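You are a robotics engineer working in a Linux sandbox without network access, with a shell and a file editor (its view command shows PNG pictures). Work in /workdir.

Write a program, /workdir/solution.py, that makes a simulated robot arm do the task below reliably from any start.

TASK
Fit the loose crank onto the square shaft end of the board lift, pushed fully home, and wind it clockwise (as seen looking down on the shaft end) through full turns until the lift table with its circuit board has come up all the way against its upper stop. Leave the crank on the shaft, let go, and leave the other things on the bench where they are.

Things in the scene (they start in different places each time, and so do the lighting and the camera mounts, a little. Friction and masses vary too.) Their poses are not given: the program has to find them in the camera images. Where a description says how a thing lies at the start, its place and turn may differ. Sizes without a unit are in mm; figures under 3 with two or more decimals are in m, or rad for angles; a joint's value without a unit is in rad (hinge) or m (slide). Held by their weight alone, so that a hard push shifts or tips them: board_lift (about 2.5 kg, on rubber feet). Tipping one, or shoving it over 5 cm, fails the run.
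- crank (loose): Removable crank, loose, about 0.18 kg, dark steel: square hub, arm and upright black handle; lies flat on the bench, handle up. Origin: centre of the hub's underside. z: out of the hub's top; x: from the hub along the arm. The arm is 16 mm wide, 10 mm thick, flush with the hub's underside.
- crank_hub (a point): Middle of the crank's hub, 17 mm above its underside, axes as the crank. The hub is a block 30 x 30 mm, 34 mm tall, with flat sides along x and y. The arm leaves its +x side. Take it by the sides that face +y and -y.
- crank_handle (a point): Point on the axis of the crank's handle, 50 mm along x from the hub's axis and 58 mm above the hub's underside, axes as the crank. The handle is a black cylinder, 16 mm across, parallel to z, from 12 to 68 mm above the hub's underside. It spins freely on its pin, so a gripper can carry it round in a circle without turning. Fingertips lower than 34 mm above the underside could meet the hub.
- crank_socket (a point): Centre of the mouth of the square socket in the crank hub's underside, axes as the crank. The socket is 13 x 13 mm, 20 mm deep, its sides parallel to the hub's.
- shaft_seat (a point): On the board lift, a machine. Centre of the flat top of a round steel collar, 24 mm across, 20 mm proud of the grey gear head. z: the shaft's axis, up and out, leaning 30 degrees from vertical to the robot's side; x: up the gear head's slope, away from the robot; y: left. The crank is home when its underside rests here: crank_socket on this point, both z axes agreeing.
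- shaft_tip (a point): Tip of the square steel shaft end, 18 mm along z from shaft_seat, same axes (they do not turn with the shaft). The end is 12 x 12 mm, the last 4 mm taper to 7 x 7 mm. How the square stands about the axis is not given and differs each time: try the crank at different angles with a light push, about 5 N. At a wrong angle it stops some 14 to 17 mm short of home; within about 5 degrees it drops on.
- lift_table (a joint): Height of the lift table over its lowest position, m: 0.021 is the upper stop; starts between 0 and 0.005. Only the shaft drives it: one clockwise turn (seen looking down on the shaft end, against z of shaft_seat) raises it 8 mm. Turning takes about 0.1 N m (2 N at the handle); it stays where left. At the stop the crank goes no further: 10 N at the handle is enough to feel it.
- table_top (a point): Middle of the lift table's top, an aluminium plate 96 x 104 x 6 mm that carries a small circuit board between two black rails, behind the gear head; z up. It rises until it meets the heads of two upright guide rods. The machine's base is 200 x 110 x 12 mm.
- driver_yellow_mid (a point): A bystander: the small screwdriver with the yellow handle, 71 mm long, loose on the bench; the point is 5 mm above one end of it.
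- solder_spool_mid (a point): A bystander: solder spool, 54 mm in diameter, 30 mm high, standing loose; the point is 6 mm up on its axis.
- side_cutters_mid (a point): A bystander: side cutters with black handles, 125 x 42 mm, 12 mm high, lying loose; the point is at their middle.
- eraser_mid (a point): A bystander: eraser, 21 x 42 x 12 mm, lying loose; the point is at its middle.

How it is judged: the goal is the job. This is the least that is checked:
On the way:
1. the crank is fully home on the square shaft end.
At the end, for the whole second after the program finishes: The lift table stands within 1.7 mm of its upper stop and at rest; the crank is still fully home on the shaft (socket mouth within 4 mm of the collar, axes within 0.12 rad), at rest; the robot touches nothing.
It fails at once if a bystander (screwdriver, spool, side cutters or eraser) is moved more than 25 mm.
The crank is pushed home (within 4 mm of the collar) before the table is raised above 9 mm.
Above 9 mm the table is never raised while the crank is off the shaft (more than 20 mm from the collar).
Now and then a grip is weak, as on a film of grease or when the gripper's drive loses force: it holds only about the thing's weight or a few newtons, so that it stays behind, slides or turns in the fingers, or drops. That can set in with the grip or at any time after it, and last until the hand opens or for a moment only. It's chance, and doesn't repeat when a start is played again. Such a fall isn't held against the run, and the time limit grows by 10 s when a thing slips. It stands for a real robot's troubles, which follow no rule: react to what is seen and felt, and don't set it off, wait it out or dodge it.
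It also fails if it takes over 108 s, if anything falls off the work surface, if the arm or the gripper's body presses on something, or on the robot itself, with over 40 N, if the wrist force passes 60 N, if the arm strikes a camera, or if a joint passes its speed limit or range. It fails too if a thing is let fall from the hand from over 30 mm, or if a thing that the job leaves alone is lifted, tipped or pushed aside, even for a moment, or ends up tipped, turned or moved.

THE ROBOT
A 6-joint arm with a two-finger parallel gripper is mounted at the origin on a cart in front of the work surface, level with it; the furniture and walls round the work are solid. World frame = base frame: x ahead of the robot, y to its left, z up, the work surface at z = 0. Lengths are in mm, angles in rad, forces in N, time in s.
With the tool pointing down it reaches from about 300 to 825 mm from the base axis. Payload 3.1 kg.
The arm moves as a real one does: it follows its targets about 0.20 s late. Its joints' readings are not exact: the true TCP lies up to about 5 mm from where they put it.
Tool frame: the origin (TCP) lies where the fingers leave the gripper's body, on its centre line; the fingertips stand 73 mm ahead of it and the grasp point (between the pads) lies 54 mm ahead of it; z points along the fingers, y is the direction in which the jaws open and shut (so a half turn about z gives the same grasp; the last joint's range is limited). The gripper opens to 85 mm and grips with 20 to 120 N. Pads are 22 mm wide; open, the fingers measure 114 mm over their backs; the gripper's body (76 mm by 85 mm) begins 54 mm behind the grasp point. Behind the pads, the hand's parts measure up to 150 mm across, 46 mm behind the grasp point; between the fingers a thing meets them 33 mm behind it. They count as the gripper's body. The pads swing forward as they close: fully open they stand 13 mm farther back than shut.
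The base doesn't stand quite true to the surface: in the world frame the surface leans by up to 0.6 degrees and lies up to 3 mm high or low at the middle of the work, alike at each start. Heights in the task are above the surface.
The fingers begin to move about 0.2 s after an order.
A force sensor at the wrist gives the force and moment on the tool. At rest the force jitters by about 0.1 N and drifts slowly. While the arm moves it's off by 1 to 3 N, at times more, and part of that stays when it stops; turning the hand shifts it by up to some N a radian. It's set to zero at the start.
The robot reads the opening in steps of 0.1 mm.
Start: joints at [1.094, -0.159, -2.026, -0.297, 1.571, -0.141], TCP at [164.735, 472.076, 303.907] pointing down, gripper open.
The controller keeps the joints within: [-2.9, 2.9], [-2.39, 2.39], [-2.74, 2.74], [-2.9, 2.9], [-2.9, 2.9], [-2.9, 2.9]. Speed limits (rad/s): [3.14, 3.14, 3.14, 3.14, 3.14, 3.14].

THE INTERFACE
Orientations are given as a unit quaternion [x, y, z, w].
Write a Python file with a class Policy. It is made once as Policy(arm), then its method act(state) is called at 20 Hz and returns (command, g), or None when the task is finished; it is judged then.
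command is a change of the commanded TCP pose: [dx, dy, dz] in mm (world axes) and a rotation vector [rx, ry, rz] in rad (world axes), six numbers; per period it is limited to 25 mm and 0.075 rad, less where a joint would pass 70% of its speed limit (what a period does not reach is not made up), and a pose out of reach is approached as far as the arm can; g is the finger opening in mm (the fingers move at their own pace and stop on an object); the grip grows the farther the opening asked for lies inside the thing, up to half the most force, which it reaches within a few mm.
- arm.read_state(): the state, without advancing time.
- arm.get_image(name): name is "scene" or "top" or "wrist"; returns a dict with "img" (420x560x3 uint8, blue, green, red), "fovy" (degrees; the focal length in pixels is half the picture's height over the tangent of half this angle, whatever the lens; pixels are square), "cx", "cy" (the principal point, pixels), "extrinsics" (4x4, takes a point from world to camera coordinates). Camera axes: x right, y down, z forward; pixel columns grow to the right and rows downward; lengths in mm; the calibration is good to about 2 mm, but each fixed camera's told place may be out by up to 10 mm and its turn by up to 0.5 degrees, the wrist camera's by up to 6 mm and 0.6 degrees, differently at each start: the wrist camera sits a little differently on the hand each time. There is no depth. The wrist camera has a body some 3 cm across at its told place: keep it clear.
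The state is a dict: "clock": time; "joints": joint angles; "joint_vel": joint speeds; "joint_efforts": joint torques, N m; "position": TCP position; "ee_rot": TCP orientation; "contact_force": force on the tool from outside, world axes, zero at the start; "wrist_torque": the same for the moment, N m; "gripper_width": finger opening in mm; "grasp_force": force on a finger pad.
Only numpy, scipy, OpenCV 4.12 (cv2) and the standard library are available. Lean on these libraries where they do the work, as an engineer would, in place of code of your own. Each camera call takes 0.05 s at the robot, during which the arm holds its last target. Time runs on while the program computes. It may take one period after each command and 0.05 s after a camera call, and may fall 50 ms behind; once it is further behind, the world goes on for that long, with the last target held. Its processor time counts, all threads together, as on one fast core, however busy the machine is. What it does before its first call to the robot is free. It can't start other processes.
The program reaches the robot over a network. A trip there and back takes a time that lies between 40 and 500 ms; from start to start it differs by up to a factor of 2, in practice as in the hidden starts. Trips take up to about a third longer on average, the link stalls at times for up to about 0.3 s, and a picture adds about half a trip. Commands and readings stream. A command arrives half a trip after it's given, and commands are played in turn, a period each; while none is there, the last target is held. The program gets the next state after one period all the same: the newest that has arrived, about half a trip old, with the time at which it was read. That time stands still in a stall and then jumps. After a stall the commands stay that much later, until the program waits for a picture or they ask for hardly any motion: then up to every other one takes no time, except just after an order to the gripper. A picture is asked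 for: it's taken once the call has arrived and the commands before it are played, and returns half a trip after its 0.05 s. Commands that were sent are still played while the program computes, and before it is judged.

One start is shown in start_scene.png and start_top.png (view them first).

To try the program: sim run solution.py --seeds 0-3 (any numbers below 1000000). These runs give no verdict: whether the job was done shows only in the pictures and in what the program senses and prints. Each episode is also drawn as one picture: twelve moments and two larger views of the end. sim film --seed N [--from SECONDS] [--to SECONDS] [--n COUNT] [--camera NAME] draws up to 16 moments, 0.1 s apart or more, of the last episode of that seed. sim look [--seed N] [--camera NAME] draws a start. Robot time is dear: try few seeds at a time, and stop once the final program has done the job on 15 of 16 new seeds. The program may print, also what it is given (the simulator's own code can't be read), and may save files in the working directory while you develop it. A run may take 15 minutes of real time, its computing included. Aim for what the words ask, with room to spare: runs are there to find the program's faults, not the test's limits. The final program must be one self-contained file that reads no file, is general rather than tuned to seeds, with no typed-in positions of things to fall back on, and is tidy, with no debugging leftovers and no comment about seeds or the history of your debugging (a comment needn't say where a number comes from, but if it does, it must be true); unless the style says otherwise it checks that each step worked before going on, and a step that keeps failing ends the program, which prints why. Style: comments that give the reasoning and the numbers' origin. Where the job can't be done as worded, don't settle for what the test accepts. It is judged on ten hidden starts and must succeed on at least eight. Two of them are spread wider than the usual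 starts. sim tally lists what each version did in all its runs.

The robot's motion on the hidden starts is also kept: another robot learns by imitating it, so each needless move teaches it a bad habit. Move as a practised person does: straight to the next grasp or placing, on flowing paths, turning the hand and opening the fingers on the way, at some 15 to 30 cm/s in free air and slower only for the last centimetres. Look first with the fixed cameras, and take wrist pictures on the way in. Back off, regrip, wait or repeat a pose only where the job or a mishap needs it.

View /workdir/start_scene.png

View /workdir/start_top.png

```bash
cd /workdir; ls -la; sim --help; sim run --help; sim look --help; sim film --help; nproc; python3 -V
```

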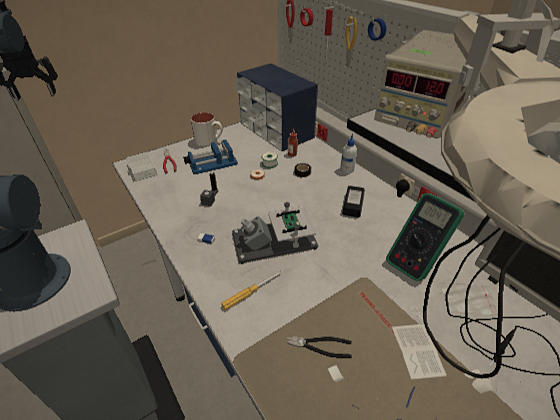

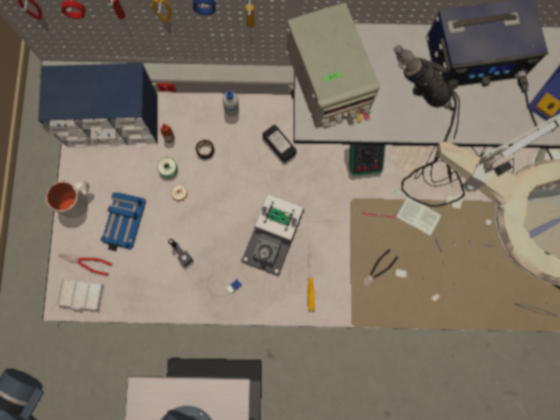

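```text
total 624
drwxr-xr-x  3 agent agent   4096 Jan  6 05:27 .
drwxr-xr-x 23 root  root    4096 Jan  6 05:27 ..
drwxr-xr-x  2 agent agent   4096 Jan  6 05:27 pics
-rw-r--r--  1 agent agent 348187 Jan  1  1970 start_scene.png
-rw-r--r--  1 agent agent 270495 Jan  1  1970 start_top.png
usage: sim [-h] {run,look,film,tally} ...

positional arguments:
  {run,look,film,tally}

options:
  -h, --help            show this help message and exit
usage: sim run [-h] [--seeds SEEDS] [--film] program

positional arguments:
  program

options:
  -h, --help     show this help message and exit
  --seeds SEEDS
  --film
usage: sim look [-h] [--seed SEED] [--camera CAMERA]

options:
  -h, --help       show this help message and exit
  --seed SEED
  --camera CAMERA
usage: sim film [-h] [--seed SEED] [--from START] [--to STOP] [--n N]
                [--camera CAMERA]

options:
  -h, --help       show this help message and exit
  --seed SEED
  --from START
  --to STOP
  --n N
  --camera CAMERA
4
Python 3.13.15
```

```bash
cd /workdir; for s in 0 1 2 3; do sim look --seed $s; done; sim look --seed 0 --camera wrist; ls -la pics; sim tally; pip list 2>/dev/null
```

```text
picture: /workdir/pics/look_1.png
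picture: /workdir/pics/look_2.png
picture: /workdir/pics/look_3.png
picture: /workdir/pics/look_4.png
picture: /workdir/pics/look_5.png
total 1716
drwxr-xr-x 2 agent agent   4096 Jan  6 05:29 .
drwxr-xr-x 3 agent agent   4096 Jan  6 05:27 ..
-rw-r--r-- 1 agent agent 342522 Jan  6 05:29 look_1.png
-rw-r--r-- 1 agent agent 348163 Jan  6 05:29 look_2.png
-rw-r--r-- 1 agent agent 352181 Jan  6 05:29 look_3.png
-rw-r--r-- 1 agent agent 352492 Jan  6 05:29 look_4.png
-rw-r--r-- 1 agent agent 341647 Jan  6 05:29 look_5.png
no runs yet
```

```bash
cd /workdir; mkdir -p data; cat > probe0.py <<'E'
import pickle, time, os, numpy as np
class Policy:
    def __init__(s, arm):
        s.arm=arm
    def act(s, st):
        d={'st':st}
        for n in ('top','scene','wrist'):
            d[n]=s.arm.get_image(n); print(n, s.arm.read_state()['clock'], {k:v for k,v in d[n].items() if k!='img'})
        print(st)
        k=len(os.listdir('/workdir/data'))
        pickle.dump(d,open('/workdir/data/start_%d_%d.pkl'%(k,time.time_ns()%100000),'wb'))
        return None
E
sim run probe0.py --seeds 0-1; ls data pics
```

View /workdir/pics/look_5.png

```text
seed 0: ran (2.24 s)
  peaks (forces smoothed over 0.04 s; joint_speed as a share of its limit): {'wrist_N': 0.07, 'joint_speed': 0.0}
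  printed:
    top 0.2333 {'fovy': 41.659736475116304, 'cx': 272.5929850772335, 'cy': 216.78245955020802, 'extrinsics': array([[-2.67380466e-04, -9.99995083e-01, -3.12450827e-03,
            -1.88473373e+02],
           [-9.81160846e-01,  8.65973431e-04, -1.93190697e-01,
             5.75076569e+02],
           [ 1.93192452e-01,  3.01398976e-03, -9.81156253e-01,
             1.42258971e+03],
           [ 0.00000000e+00,  0.00000000e+00,  0.00000000e+00,
             1.00000000e+00]])}
    scene 0.5417 {'fovy': 60.40876234349139, 'cx': 274.367206097689, 'cy': 207.00390085153222, 'extrinsics': array([[ 8.19749567e-01, -5.71926518e-01, -3.01779186e-02,
            -5.65685625e+02],
           [-3.93434304e-01, -5.24057386e-01, -7.55363028e-01,
             1.62328474e+02],
           [ 4.16197185e-01,  6.31081544e-01, -6.54611326e-01,
             8.63757340e+02],
           [ 0.00000000e+00,  0.00000000e+00,  0.00000000e+00,
             1.00000000e+00]])}
    wrist 0.85 {'fovy': 61.66018647155268, 'cx': 283.820531214619, 'cy': 211.3785617914351, 'extrinsics': array([[ 9.43880117e-01, -3.30249379e-01, -5.06668982e-03,
             1.79773891e+01],
           [-3.15400487e-01, -9.05782323e-01,  2.82985717e-01,
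             4.40197598e+02],
           [-9.80451756e-02, -2.65506556e-01, -9.59110740e-01,
             5.13707542e+02],
           [ 0.00000000e+00,  0.00000000e+00,  0.00000000e+00,
             1.00000000e+00]])}
    {'clock': 0.0, 'joints': array([ 1.09390793, -0.1584969 , -2.03289828, -0.28942459,  1.57378227,
           -0.14101881]), 'joint_vel': array([ 5.98230822e-04, -1.10649340e-03, -9.05113825e-04, -3.21404598e-04,
           -4.76595958e-04, -4.96459568e-05]), 'joint_efforts': array([ 3.93079937e-02, -2.36084665e+01,  1.82431083e+01, -4.46828433e+00,
           -6.43904519e-03,  1.49823650e-02]), 'position': array([162.99123412, 469.64141209, 298.66985281]), 'ee_rot': array([ 0.81533443,  0.57894496, -0.00698523,  0.00192504]), 'contact_force': array([0., 0., 0.]), 'wrist_torque': array([-5.74161962e-05, -8.07864224e-04,  4.88685471e-04]), 'grasp_force': 0.0, 'gripper_width': 85.40999999999998}
seed 1: ran (2.18 s)
  peaks (forces smoothed over 0.04 s; joint_speed as a share of its limit): {'wrist_N': 0.07, 'joint_speed': 0.0}
  printed:
    top 0.2167 {'fovy': 41.659736475116304, 'cx': 272.5929850772335, 'cy': 216.78245955020802, 'extrinsics': array([[-1.88953738e-02, -9.99807814e-01, -5.22490712e-03,
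            -1.89160969e+02],
           [-9.84976070e-01,  1.95117569e-02, -1.71585060e-01,
             5.41010510e+02],
           [ 1.71654031e-01,  1.90424462e-03, -9.85155453e-01,
             1.42793708e+03],
           [ 0.00000000e+00,  0.00000000e+00,  0.00000000e+00,
             1.00000000e+00]])}
    scene 0.5083 {'fovy': 60.40876234349139, 'cx': 274.367206097689, 'cy': 207.00390085153222, 'extrinsics': array([[ 8.20931292e-01, -5.71006560e-01, -4.82933318e-03,
            -5.85705447e+02],
           [-3.73839309e-01, -5.31034248e-01, -7.60425406e-01,
             1.73252132e+02],
           [ 4.31643354e-01,  6.26062406e-01, -6.49407329e-01,
             8.33087627e+02],
           [ 0.00000000e+00,  0.00000000e+00,  0.00000000e+00,
             1.00000000e+00]])}
    wrist 0.7917 {'fovy': 61.66018647155268, 'cx': 283.820531214619, 'cy': 211.3785617914351, 'extrinsics': array([[ 9.43882720e-01, -3.30241896e-01, -5.06954385e-03,
             1.79760418e+01],
           [-3.15392540e-01, -9.05785066e-01,  2.82985793e-01,
             4.40196386e+02],
           [-9.80456819e-02, -2.65506504e-01, -9.59110703e-01,
             5.13710382e+02],
           [ 0.00000000e+00,  0.00000000e+00,  0.00000000e+00,
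             1.00000000e+00]])}
    {'clock': 0.0, 'joints': array([ 1.09391665, -0.15848891, -2.03291043, -0.28943327,  1.57378473,
           -0.14099576]), 'joint_vel': array([ 7.54720404e-05, -7.37984917e-04, -7.93618388e-04, -3.82461108e-05,
            9.78078555e-04,  6.09955576e-04]), 'joint_efforts': array([  0.04739499, -23.65736846,  18.26156565,  -4.46274613,
             0.03477046,   0.03479328]), 'position': array([162.98617427, 469.6418167 , 298.66107833]), 'ee_rot': array([ 0.81533856,  0.57893907, -0.00699086,  0.00192669]), 'contact_force': array([0., 0., 0.]), 'wrist_torque': array([0.00936361, 0.00624204, 0.00352831]), 'grasp_force': 0.0, 'gripper_width': 85.40999999999998}
2 run
data:
start_0_58079.pkl
start_1_65335.pkl

pics:
look_1.png
look_2.png
look_3.png
look_4.png
look_5.png
```

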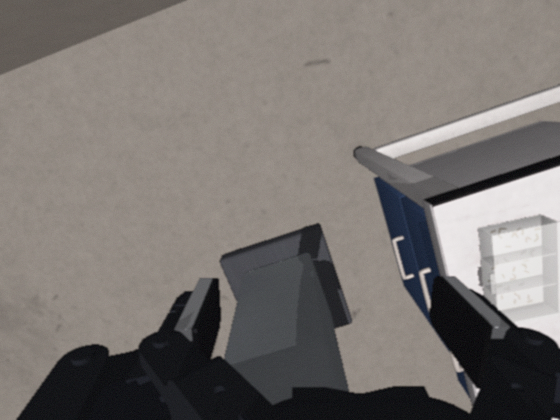

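```bash
cd /workdir; for s in 0 1 2 3 4 5 6 7 8 9 10 11; do p=$(sim look --seed $s --camera top | awk '{print $2}'); mv $p data/looktop_$s.png; done
python3 -c "
import cv2,numpy as np
ims=[cv2.resize(cv2.imread(f'data/looktop_{s}.png')[110:340,100:400],None,fx=2,fy=2,interpolation=cv2.INTER_CUBIC) for s in range(12)]
cv2.imwrite('m.png',np.vstack([np.hstack(ims[i*3:i*3+3]) for i in range(4)]))
"
```

View /workdir/m.png

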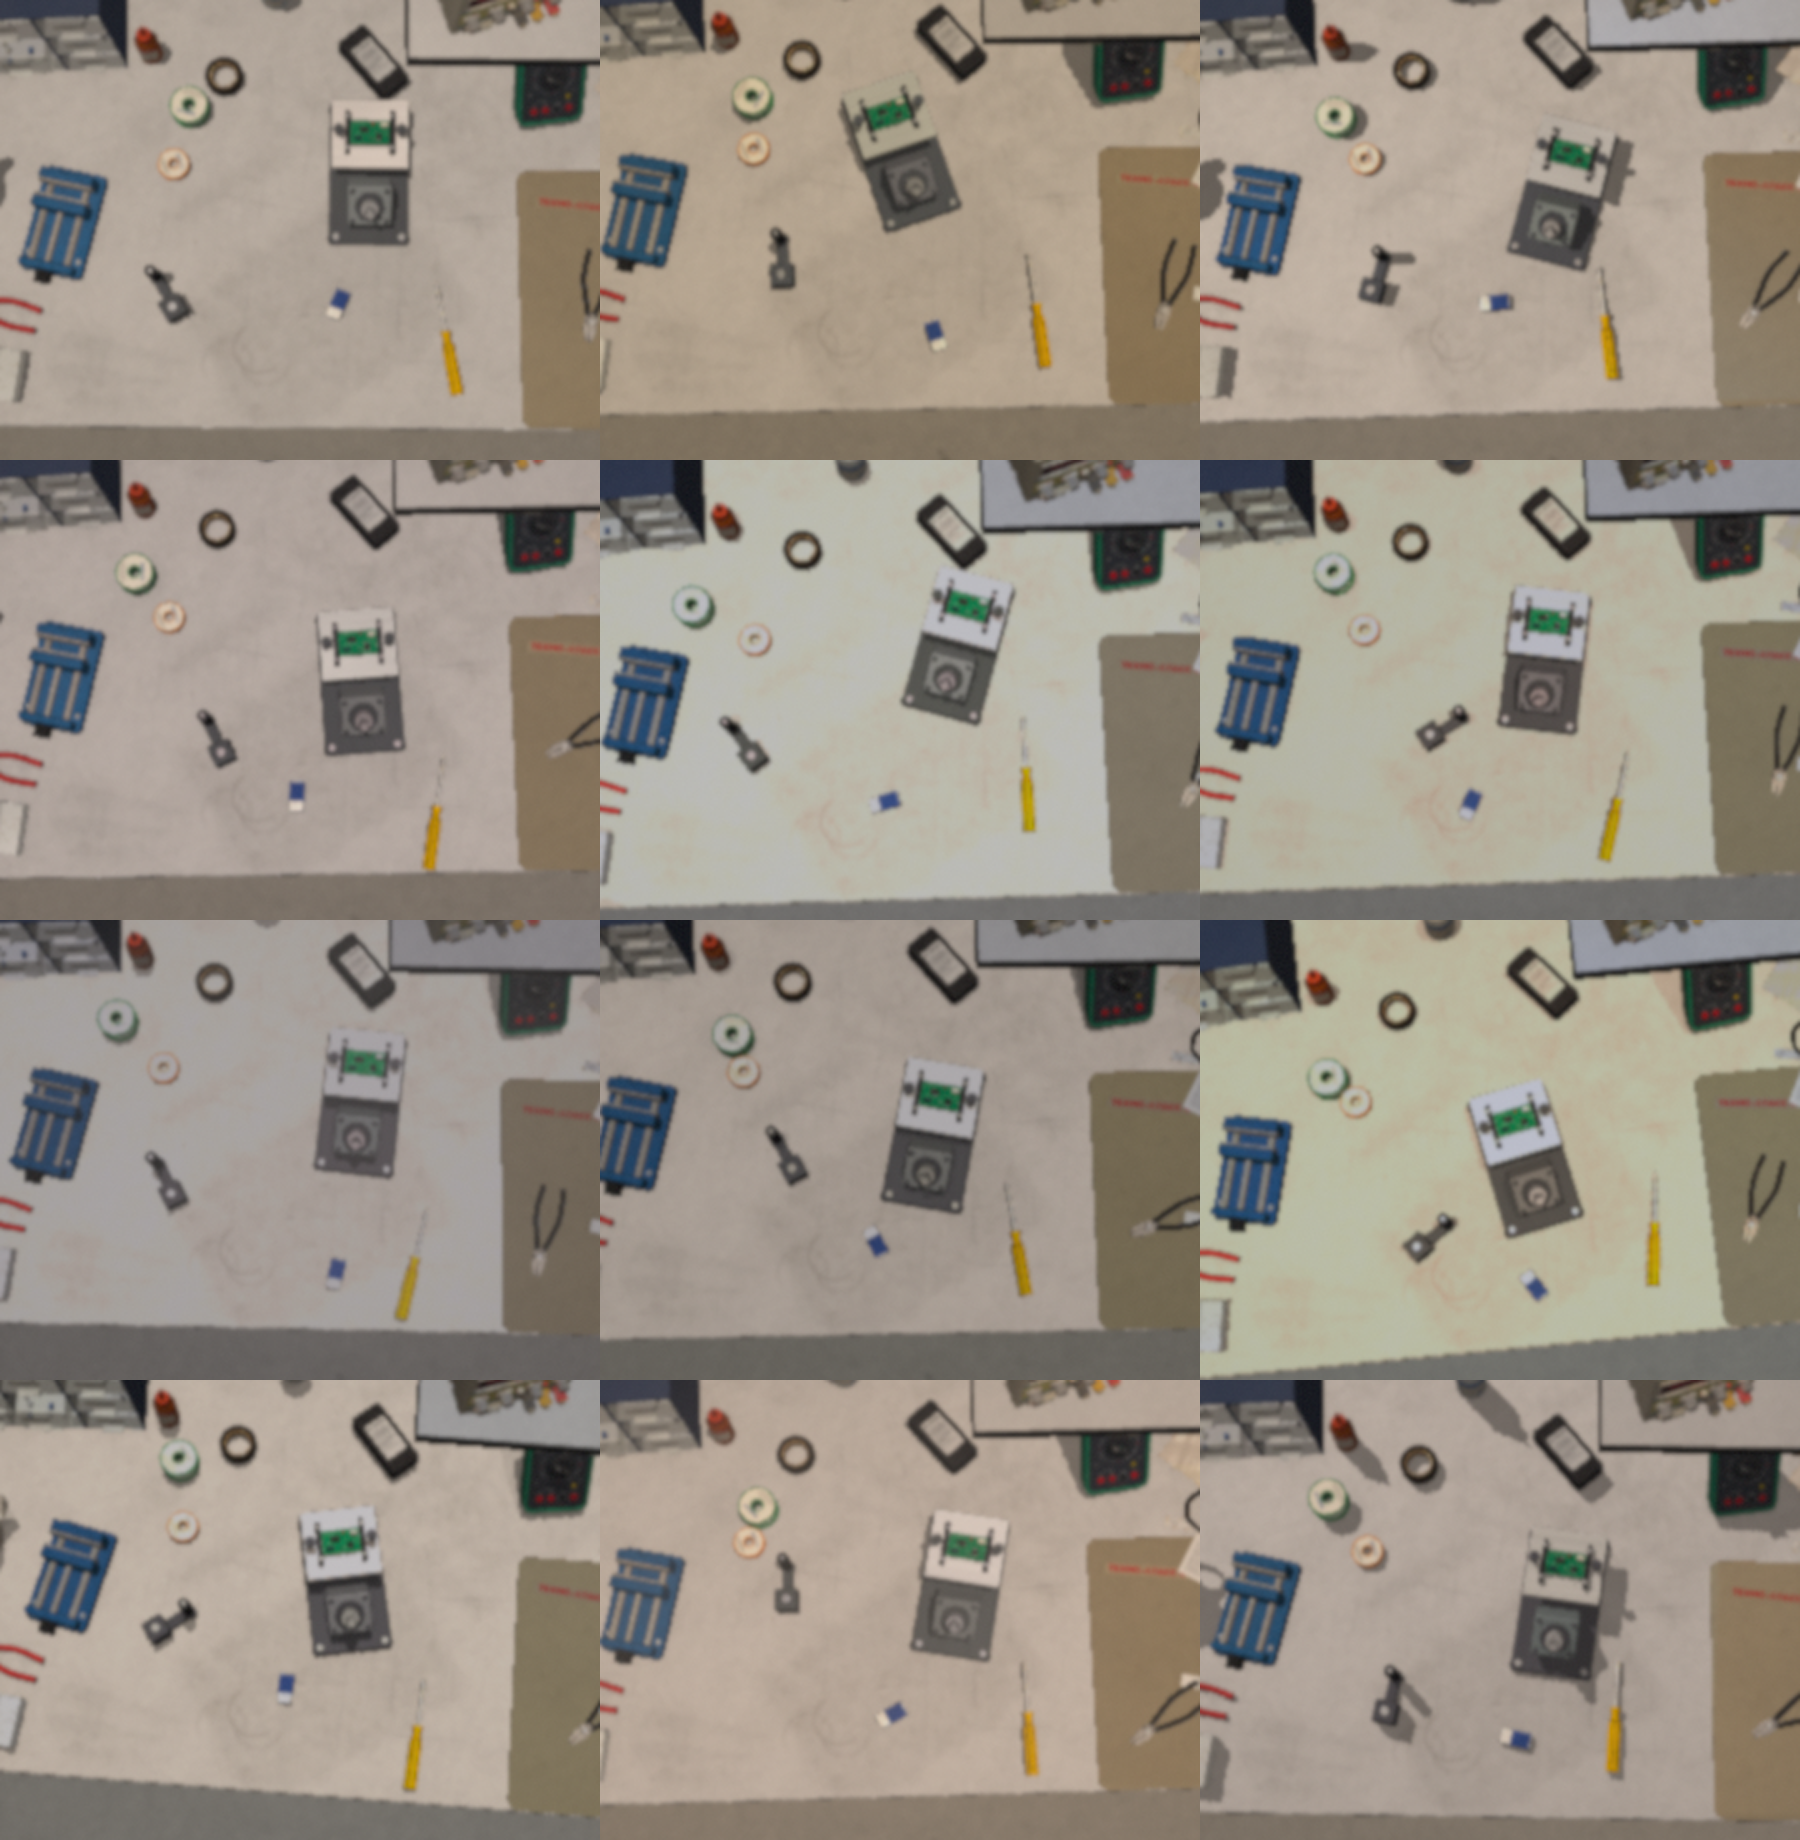

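```bash
cd /workdir; cat > t1.py <<'E'
import pickle,glob,cv2,numpy as np
from scipy.spatial.transform import Rotation as R
np.set_printoptions(precision=3,suppress=True)
d=pickle.load(open(glob.glob('data/start_0*')[0],'rb'))
st=d['st'];T=np.eye(4);T[:3,:3]=R.from_quat(st['ee_rot']).as_matrix();T[:3,3]=st['position']
print(T);print(np.linalg.inv(T)@np.linalg.inv(d['wrist']['extrinsics']))
for n in('top','scene'):print(np.linalg.inv(d[n]['extrinsics']))
def bp(c,u,v,z):
    f=210/np.tan(np.radians(c['fovy'])/2);C=np.linalg.inv(c['extrinsics']);r=C[:3,:3]@[(u-c['cx'])/f,(v-c['cy'])/f,1]
    return C[:3,3]+r*(z-C[2,3])/r[2]
c=d['top']
for n,u,v,z in [('hub',172,307,34),('handle',151,271,68),('shaft',370,208,80),('pcb',371,133,60),('bl',330,243,12),('br',409,243,12)]: print(n,bp(c,100+u/2,110+v/2,z))
cv2.imwrite('m.png',np.hstack([cv2.resize(d['scene']['img'][130:300,170:370],None,fx=5,fy=5,interpolation=cv2.INTER_CUBIC),cv2.resize(d['top']['img'][130:300,150:330],None,fx=5,fy=5,interpolation=cv2.INTER_CUBIC)]))
E
python3 t1.py
```

View /workdir/m.png

```text
[[  0.33    0.944  -0.009 162.986]
 [  0.944  -0.33   -0.011 469.642]
 [ -0.014  -0.005  -1.    298.661]
 [  0.      0.      0.      1.   ]]
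[[ -0.001  -0.963  -0.27   69.515]
 [  1.     -0.001  -0.    -15.154]
 [  0.     -0.27    0.963 -70.446]
 [  0.      0.      0.      1.   ]]
[[  -0.019   -0.985    0.172  284.197]
 [  -1.       0.02     0.002 -202.4  ]
 [  -0.005   -0.172   -0.985 1498.581]
 [   0.       0.       0.       1.   ]]
[[   0.821   -0.374    0.432  185.996]
 [  -0.571   -0.531    0.626 -764.004]
 [  -0.005   -0.76    -0.649  669.93 ]
 [   0.       0.       0.       1.   ]]
hub [417.994  32.799  34.   ]
handle [462.423  55.136  68.   ]
shaft [ 538.102 -232.183   80.   ]
pcb [ 643.705 -236.265   60.   ]
bl [ 502.981 -178.098   12.   ]
br [ 500.868 -285.542   12.   ]
```

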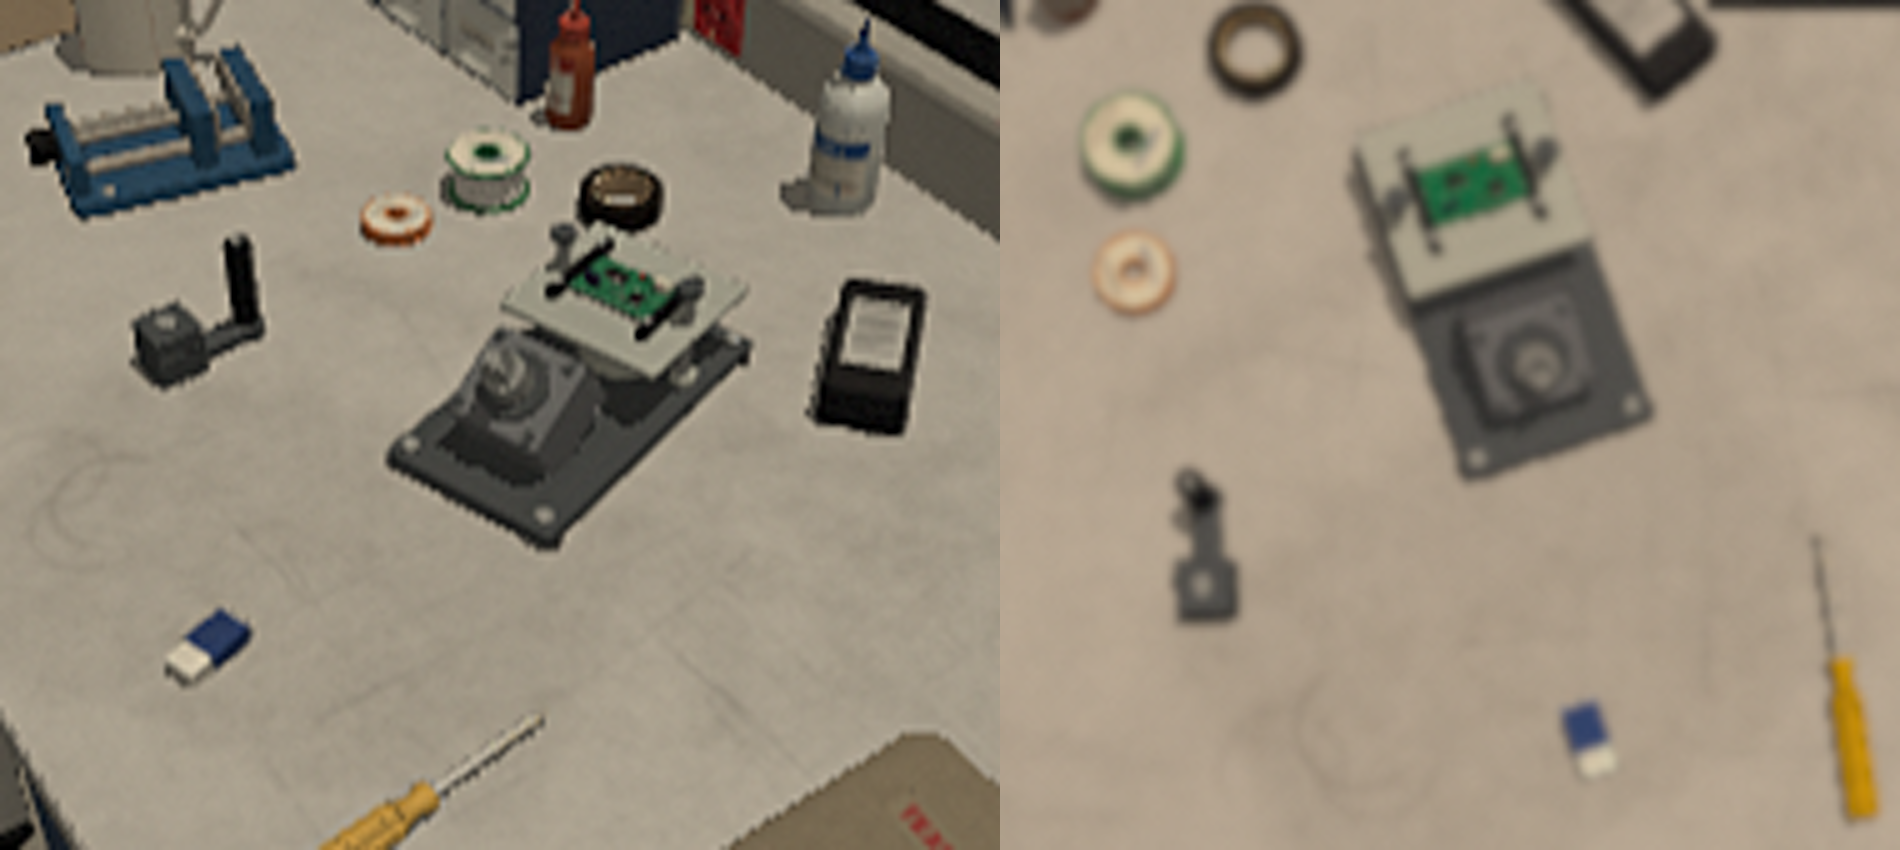

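```bash
cd /workdir; sed -i 's/start_0\*/start_1*/' t1.py; python3 t1.py | tail -6
cat > probe1.py <<'E'
import pickle, numpy as np
from scipy.spatial.transform import Rotation as R
def tool(yaw,tilt=0):
    return R.from_euler('z',yaw,degrees=True)*R.from_euler('y',-tilt,degrees=True)*R.from_euler('x',180,degrees=True)
class Policy:
    def __init__(s, arm):
        s.arm=arm; s.gen=None; s.log=[]; s.pics=[]; s.g=85
    def act(s, st):
        s.st=st
        if s.gen is None:
            s.p=st['position'].copy(); s.R=R.from_quat(st['ee_rot']); s.gen=s.run()
        r=next(s.gen,None)
        s.log.append((st,s.p.copy(),s.R.as_quat(),s.g))
        if r is None: pickle.dump((s.log,s.pics),open('/workdir/data/survey0.pkl','wb'))
        return r
    def step(s,p,Q):
        c=np.r_[p-s.p,(Q*s.R.inv()).as_rotvec()]; s.p=p; s.R=Q; return c,s.g
    def move(s,p,Q,v=250):
        p=np.array(p,float);p0,R0=s.p,s.R; w=(Q*R0.inv()).as_rotvec()
        n=int(max(np.linalg.norm(p-p0)/v*1.5,np.linalg.norm(w)/1.0*1.5,0.4)*20)
        for i in range(1,n+1):
            t=i/n;t=t*t*(3-2*t)
            yield s.step(p0+(p-p0)*t,R.from_rotvec(w*t)*R0)
    def wait(s,n):
        for i in range(n): yield np.zeros(6),s.g
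    def pic(s,tag,n='wrist'):
        im=s.arm.get_image(n); s.pics.append((tag,im,s.arm.read_state()))
    def view(s,tag,pt,Q,d,off=(0,0)):
        yield from s.move(np.array(pt)-Q.apply([off[0],off[1],54+d]),Q)
        s.pic(tag+'_moving')
        yield from s.wait(8); s.pic(tag)
    def run(s):
        s.pic('top','top');s.pic('scene','scene');s.pic('start')
        hub=[433,37,20]; seat=[560,-226,70]
        yield from s.view('c150',hub,tool(27),170)
        yield from s.view('c70',hub,tool(27),80)
        yield from s.view('c70b',hub,tool(-30),100)
        yield from s.view('l1',seat,tool(0),150,(30,0))
        yield from s.view('l2',seat,tool(0,30),130)
        yield from s.view('l3',seat,tool(0,30),70)
        yield from s.view('l4',seat,tool(0,30),70,(60,-15))
        yield from s.view('l5',seat,tool(0,45),90,(30,60))
        yield from s.view('l6',seat,tool(60,35),120,(10,0))
        yield from s.view('l7',seat,tool(-60,35),120,(10,0))
        s.g=30; yield from s.wait(20); s.pic('g30')
        s.g=16; yield from s.wait(20); s.pic('g16')
E
```

```text
hub [452.076  42.967  34.   ]
handle [495.8    66.571  68.   ]
shaft [ 577.647 -221.585   80.   ]
pcb [ 685.341 -223.815   60.   ]
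bl [ 542.433 -167.814   12.   ]
br [ 542.347 -276.22    12.   ]
```

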